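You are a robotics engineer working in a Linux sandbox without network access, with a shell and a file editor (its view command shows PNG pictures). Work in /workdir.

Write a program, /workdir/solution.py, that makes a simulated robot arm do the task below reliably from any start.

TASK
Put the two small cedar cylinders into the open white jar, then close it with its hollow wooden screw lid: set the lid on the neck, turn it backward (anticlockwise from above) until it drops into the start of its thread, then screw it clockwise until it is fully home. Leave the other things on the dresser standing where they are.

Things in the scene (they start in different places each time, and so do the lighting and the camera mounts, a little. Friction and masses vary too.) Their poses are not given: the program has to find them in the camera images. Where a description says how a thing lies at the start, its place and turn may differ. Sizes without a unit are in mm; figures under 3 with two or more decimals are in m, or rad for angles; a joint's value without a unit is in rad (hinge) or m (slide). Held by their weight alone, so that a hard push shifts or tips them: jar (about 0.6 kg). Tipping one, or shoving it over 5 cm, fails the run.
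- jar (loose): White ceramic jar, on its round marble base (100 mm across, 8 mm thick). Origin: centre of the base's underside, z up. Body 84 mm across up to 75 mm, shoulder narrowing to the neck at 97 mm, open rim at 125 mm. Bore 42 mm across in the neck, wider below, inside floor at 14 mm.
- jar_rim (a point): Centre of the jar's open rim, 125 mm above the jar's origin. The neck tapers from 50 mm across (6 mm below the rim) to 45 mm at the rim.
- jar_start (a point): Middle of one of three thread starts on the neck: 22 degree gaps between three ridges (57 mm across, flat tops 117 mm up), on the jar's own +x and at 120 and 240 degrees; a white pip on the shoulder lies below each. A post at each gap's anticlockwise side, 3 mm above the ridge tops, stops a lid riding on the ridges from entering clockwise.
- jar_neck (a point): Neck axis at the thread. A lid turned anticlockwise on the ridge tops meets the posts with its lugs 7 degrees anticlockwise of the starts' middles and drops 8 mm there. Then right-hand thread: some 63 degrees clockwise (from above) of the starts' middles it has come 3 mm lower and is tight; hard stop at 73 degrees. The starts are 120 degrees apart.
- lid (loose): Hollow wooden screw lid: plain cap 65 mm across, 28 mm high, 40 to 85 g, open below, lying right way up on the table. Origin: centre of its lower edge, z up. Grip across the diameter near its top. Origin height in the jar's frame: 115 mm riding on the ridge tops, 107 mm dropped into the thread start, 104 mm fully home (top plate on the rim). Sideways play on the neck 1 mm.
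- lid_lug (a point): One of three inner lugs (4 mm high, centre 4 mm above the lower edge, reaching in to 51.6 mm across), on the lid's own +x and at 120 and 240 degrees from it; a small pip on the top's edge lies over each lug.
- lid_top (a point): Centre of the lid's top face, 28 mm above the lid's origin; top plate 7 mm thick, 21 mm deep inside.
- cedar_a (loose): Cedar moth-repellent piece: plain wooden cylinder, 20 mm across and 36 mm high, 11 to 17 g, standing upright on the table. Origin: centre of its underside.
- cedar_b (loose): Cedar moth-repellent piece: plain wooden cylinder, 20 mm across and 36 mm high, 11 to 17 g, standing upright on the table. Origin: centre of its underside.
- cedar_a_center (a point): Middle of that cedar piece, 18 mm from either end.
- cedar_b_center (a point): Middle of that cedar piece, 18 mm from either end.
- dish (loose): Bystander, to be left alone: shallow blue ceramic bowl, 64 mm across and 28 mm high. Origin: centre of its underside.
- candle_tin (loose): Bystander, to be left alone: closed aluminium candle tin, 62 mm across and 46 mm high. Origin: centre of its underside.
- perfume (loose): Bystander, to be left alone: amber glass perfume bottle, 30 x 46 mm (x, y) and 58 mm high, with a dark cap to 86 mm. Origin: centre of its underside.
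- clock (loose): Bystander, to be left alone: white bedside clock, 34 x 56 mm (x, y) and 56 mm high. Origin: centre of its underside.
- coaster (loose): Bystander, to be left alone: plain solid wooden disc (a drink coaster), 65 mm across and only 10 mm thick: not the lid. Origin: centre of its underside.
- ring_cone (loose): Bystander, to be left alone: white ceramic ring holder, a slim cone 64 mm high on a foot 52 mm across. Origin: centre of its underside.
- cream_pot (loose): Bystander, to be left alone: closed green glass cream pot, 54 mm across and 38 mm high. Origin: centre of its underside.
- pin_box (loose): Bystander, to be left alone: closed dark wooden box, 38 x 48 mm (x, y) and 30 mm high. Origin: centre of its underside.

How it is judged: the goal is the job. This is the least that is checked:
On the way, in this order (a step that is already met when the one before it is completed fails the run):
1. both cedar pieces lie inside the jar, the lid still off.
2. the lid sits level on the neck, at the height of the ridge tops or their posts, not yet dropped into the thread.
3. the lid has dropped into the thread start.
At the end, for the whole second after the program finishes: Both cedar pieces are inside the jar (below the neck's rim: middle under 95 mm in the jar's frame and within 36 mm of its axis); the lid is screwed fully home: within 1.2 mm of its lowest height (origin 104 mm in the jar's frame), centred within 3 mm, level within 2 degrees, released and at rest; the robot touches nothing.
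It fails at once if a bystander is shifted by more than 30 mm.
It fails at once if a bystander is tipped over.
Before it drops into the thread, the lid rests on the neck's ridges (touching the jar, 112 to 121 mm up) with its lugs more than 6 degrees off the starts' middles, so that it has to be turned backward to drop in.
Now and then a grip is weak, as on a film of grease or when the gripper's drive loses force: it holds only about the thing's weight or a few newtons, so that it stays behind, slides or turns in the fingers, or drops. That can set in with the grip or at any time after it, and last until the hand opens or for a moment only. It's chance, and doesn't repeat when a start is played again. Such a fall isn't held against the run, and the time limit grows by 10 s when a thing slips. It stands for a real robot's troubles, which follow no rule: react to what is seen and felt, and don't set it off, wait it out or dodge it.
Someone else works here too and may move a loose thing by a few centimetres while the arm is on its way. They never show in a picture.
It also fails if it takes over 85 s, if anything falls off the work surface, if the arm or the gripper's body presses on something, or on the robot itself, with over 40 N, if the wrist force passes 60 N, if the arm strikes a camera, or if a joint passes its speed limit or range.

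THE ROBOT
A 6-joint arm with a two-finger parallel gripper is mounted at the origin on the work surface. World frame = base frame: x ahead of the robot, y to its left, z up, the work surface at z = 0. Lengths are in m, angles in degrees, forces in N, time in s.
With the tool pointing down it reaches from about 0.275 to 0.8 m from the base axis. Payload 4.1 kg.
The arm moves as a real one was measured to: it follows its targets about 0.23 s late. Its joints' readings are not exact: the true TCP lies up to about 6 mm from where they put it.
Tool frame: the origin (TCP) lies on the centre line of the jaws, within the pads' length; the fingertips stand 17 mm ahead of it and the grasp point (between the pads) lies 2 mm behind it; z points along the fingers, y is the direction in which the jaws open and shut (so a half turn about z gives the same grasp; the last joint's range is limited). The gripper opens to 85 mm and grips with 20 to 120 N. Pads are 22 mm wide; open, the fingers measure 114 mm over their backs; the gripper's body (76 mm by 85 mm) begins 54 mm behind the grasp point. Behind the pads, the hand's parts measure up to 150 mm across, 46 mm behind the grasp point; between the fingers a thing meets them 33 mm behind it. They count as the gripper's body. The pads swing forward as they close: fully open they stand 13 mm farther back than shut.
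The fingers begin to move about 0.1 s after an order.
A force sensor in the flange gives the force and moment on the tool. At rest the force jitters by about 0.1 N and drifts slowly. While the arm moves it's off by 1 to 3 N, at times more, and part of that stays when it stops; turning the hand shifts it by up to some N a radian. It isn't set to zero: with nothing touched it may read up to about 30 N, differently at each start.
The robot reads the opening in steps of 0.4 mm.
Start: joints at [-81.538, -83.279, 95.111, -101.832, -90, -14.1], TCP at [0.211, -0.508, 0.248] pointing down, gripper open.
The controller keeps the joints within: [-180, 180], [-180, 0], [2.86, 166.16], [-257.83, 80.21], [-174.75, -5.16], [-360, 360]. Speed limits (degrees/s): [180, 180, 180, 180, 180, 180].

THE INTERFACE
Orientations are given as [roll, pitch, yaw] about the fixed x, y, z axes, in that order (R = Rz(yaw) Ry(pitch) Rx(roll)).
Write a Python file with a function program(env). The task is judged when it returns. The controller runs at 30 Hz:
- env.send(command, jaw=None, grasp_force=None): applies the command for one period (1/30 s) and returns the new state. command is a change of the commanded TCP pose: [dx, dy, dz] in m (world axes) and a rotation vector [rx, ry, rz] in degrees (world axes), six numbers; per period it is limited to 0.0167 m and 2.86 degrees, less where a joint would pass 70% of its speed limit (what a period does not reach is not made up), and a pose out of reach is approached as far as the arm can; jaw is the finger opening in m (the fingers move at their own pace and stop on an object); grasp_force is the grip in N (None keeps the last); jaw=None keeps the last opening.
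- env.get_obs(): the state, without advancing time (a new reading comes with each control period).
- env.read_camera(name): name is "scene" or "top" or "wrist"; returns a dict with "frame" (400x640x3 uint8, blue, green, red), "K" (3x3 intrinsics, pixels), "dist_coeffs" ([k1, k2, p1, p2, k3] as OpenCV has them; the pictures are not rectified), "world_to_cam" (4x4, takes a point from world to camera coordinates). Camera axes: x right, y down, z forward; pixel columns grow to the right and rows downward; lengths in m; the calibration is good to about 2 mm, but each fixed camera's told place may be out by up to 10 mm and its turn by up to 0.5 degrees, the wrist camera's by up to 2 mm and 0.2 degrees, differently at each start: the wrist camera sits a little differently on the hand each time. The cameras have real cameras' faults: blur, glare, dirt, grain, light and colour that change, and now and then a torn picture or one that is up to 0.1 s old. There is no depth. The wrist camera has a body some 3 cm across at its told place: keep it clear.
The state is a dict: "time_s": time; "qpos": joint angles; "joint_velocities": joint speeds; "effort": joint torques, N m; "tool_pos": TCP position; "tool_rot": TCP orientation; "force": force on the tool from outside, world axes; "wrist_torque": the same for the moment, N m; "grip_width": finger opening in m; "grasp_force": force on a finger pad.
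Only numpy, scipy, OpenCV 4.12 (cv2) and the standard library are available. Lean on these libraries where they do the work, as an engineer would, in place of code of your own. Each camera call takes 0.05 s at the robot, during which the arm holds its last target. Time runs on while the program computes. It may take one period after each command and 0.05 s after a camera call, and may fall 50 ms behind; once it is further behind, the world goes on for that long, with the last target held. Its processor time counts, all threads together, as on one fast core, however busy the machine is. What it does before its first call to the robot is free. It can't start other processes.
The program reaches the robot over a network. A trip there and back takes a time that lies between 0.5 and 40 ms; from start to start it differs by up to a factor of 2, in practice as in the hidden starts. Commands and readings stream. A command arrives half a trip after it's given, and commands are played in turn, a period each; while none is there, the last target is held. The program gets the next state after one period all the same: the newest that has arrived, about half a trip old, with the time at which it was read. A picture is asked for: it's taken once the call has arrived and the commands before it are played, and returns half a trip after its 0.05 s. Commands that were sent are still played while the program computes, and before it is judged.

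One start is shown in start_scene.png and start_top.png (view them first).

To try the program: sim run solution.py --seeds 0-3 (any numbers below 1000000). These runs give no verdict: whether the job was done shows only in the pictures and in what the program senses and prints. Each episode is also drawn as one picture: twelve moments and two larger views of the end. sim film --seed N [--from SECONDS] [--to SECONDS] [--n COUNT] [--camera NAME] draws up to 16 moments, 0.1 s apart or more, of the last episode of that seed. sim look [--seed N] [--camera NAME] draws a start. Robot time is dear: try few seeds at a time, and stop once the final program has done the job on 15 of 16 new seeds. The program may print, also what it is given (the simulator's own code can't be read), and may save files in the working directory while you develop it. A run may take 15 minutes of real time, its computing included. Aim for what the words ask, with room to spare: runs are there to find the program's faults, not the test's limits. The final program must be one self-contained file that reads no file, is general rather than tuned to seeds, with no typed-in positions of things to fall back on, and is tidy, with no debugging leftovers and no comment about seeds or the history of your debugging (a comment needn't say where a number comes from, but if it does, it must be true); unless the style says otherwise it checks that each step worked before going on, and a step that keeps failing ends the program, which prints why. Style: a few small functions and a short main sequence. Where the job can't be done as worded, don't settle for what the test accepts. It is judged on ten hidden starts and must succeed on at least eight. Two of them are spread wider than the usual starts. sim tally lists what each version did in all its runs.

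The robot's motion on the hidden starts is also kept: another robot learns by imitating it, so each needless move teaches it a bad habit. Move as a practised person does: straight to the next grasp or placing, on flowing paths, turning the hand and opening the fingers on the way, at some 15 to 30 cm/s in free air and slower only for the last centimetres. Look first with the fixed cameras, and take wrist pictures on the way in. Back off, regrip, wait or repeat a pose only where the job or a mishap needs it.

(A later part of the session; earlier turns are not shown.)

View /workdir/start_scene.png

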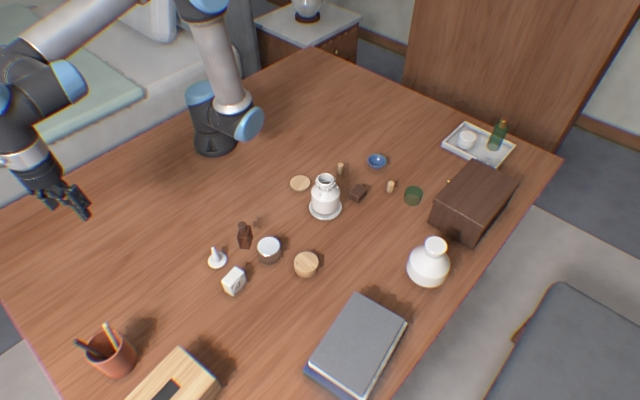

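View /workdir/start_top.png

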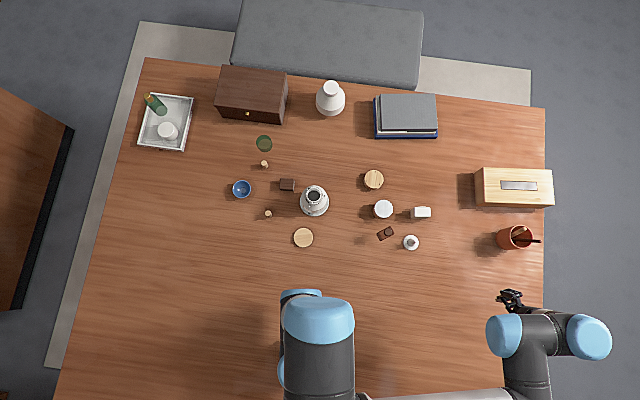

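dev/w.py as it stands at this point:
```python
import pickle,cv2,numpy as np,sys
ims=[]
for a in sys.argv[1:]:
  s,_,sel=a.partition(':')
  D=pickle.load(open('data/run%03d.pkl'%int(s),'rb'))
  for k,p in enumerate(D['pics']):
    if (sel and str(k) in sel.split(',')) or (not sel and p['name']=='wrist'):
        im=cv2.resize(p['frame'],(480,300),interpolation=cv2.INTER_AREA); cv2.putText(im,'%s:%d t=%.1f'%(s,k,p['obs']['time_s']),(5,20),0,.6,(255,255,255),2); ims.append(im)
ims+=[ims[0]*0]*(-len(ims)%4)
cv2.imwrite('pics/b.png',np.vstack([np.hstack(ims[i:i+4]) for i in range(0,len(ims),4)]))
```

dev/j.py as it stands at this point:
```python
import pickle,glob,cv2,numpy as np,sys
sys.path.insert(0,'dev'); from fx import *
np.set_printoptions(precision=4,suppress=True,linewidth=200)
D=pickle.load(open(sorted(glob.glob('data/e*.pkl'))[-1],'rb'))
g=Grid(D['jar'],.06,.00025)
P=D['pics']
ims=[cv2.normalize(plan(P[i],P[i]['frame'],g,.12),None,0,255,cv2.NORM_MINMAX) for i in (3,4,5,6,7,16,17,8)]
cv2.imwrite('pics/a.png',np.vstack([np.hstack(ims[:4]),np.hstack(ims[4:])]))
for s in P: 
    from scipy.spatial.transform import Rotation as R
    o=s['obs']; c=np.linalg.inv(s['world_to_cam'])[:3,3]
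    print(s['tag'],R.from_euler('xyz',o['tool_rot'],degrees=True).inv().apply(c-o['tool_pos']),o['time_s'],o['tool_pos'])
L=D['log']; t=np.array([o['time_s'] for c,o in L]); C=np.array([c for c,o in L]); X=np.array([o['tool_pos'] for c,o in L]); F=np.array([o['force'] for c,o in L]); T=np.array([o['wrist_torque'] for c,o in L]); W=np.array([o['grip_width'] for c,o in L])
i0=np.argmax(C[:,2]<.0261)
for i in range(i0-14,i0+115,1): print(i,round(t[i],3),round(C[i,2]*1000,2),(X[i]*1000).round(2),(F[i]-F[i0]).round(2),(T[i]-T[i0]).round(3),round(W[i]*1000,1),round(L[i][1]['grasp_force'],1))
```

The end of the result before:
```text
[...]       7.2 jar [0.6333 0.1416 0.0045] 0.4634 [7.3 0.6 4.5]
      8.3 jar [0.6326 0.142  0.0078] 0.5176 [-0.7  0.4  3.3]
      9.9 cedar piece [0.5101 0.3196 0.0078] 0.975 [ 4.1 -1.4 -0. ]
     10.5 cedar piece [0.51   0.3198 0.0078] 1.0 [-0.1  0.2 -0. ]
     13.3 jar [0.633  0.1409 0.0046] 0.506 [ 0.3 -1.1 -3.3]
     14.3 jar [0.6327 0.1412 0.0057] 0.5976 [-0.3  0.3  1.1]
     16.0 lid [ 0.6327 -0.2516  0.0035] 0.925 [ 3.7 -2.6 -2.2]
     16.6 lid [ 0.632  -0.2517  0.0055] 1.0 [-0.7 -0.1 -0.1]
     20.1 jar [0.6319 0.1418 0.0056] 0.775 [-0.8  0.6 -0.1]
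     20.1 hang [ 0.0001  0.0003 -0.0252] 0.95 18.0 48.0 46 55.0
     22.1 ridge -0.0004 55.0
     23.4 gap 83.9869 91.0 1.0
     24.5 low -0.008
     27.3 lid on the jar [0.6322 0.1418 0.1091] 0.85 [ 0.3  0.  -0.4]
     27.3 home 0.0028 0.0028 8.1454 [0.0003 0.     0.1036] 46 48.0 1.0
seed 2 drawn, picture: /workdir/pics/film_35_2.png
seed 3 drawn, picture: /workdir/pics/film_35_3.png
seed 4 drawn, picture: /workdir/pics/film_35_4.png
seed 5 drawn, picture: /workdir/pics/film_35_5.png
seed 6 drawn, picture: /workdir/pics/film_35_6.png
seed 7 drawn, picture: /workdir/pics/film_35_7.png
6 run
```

```bash
cd /workdir; cat > dev/t2.py <<'E'
import pickle,glob,sys,time
exec(open('dev/p1.py').read())
np.set_printoptions(precision=4,suppress=True,linewidth=200)
A=[];B=[];C=[]
for s in range(8):
    D=pickle.load(open('data/run%03d.pkl'%s,'rb'))
    e=[e for e in D['ev'] if e[2][0]=='hang'][0]; sh=D['pics'][e[1]-1]; p=Picture(sh)
    jar=[x for x in D['ev'] if x[2][0]=='jar'][-1][2][1]; jar,_=see_jar(p,jar)
    h=sh['obs']['tool_pos']; lid,q=see_lid(p,h-[0,0,.024],.012)
    print(s,lid-h,q,jar,[ (x[2][0],x[2][1]) for x in D['ev'] if x[2][0] in('ridge',)], D['log'][[x[0] for x in D['ev'] if x[2][0]=='ridge'][0]-1][2]['tool_pos'][2]-jar[2]-.115)
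    g=Grid(lid,.045,.0002); im=p.plan(sh['frame'],g,lid[2]+LID_H); im=cv2.normalize(im,None,0,255,cv2.NORM_MINMAX)
    for a in range(0,360,9): cv2.circle(im,tuple(np.int32(225+unit(a)*162.5)),1,(0,0,255),-1)
    A.append(im)
    g=Grid(jar,.045,.0002); im=p.plan(sh['frame'],g,jar[2]+.11); im=cv2.normalize(im,None,0,255,cv2.NORM_MINMAX)
    cv2.line(im,(225,225),tuple(np.int32(225+unit(THIRD[jar_turn_votes(p,jar).argmax()])*90)),(0,0,255))
    B.append(im)
cv2.imwrite('pics/a.png',np.vstack([np.hstack(x) for x in (A[:4],A[4:],B[:4],B[4:])]))
E
python3 dev/t2.py
```

View /workdir/pics/a.png

```text
0 [-0.0007 -0.0023 -0.0262] 0.8 [0.6533 0.0892 0.0066] [('ridge', np.float64(0.11428499453043148))] 0.02550358356563924
1 [ 0.0005  0.0018 -0.0233] 0.6 [ 0.6136 -0.0405  0.0053] [('ridge', np.float64(0.11480636915452404))] 0.023396334537892208
2 [-0.0027  0.001  -0.0219] 0.575 [ 0.5258 -0.0171  0.0042] [('ridge', np.float64(0.0022670269925398334))] 0.024238203590313354
3 [-0.0007 -0.0009 -0.0255] 0.825 [0.5578 0.0869 0.0043] [('ridge', None)] 0.021733734791977197
4 [-0.0007  0.0004 -0.0249] 0.6 [ 0.5952 -0.1031  0.0029] [('ridge', np.float64(0.003911688593308649))] 0.028724375210593303
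5 [ 0.0004 -0.0024 -0.0299] 0.6 [0.6581 0.0045 0.004 ] [('ridge', np.float64(-0.001890145301119861))] 0.028112943754821082
6 [ 0.0006 -0.0014 -0.0277] 0.825 [0.5462 0.0732 0.005 ] [('ridge', np.float64(3.603660035317313e-05))] 0.027867730305659463
7 [ 0.0001 -0.0008 -0.0251] 0.95 [0.6319 0.1418 0.0056] [('ridge', np.float64(-0.00042859852101201357))] 0.0247594082502451
```

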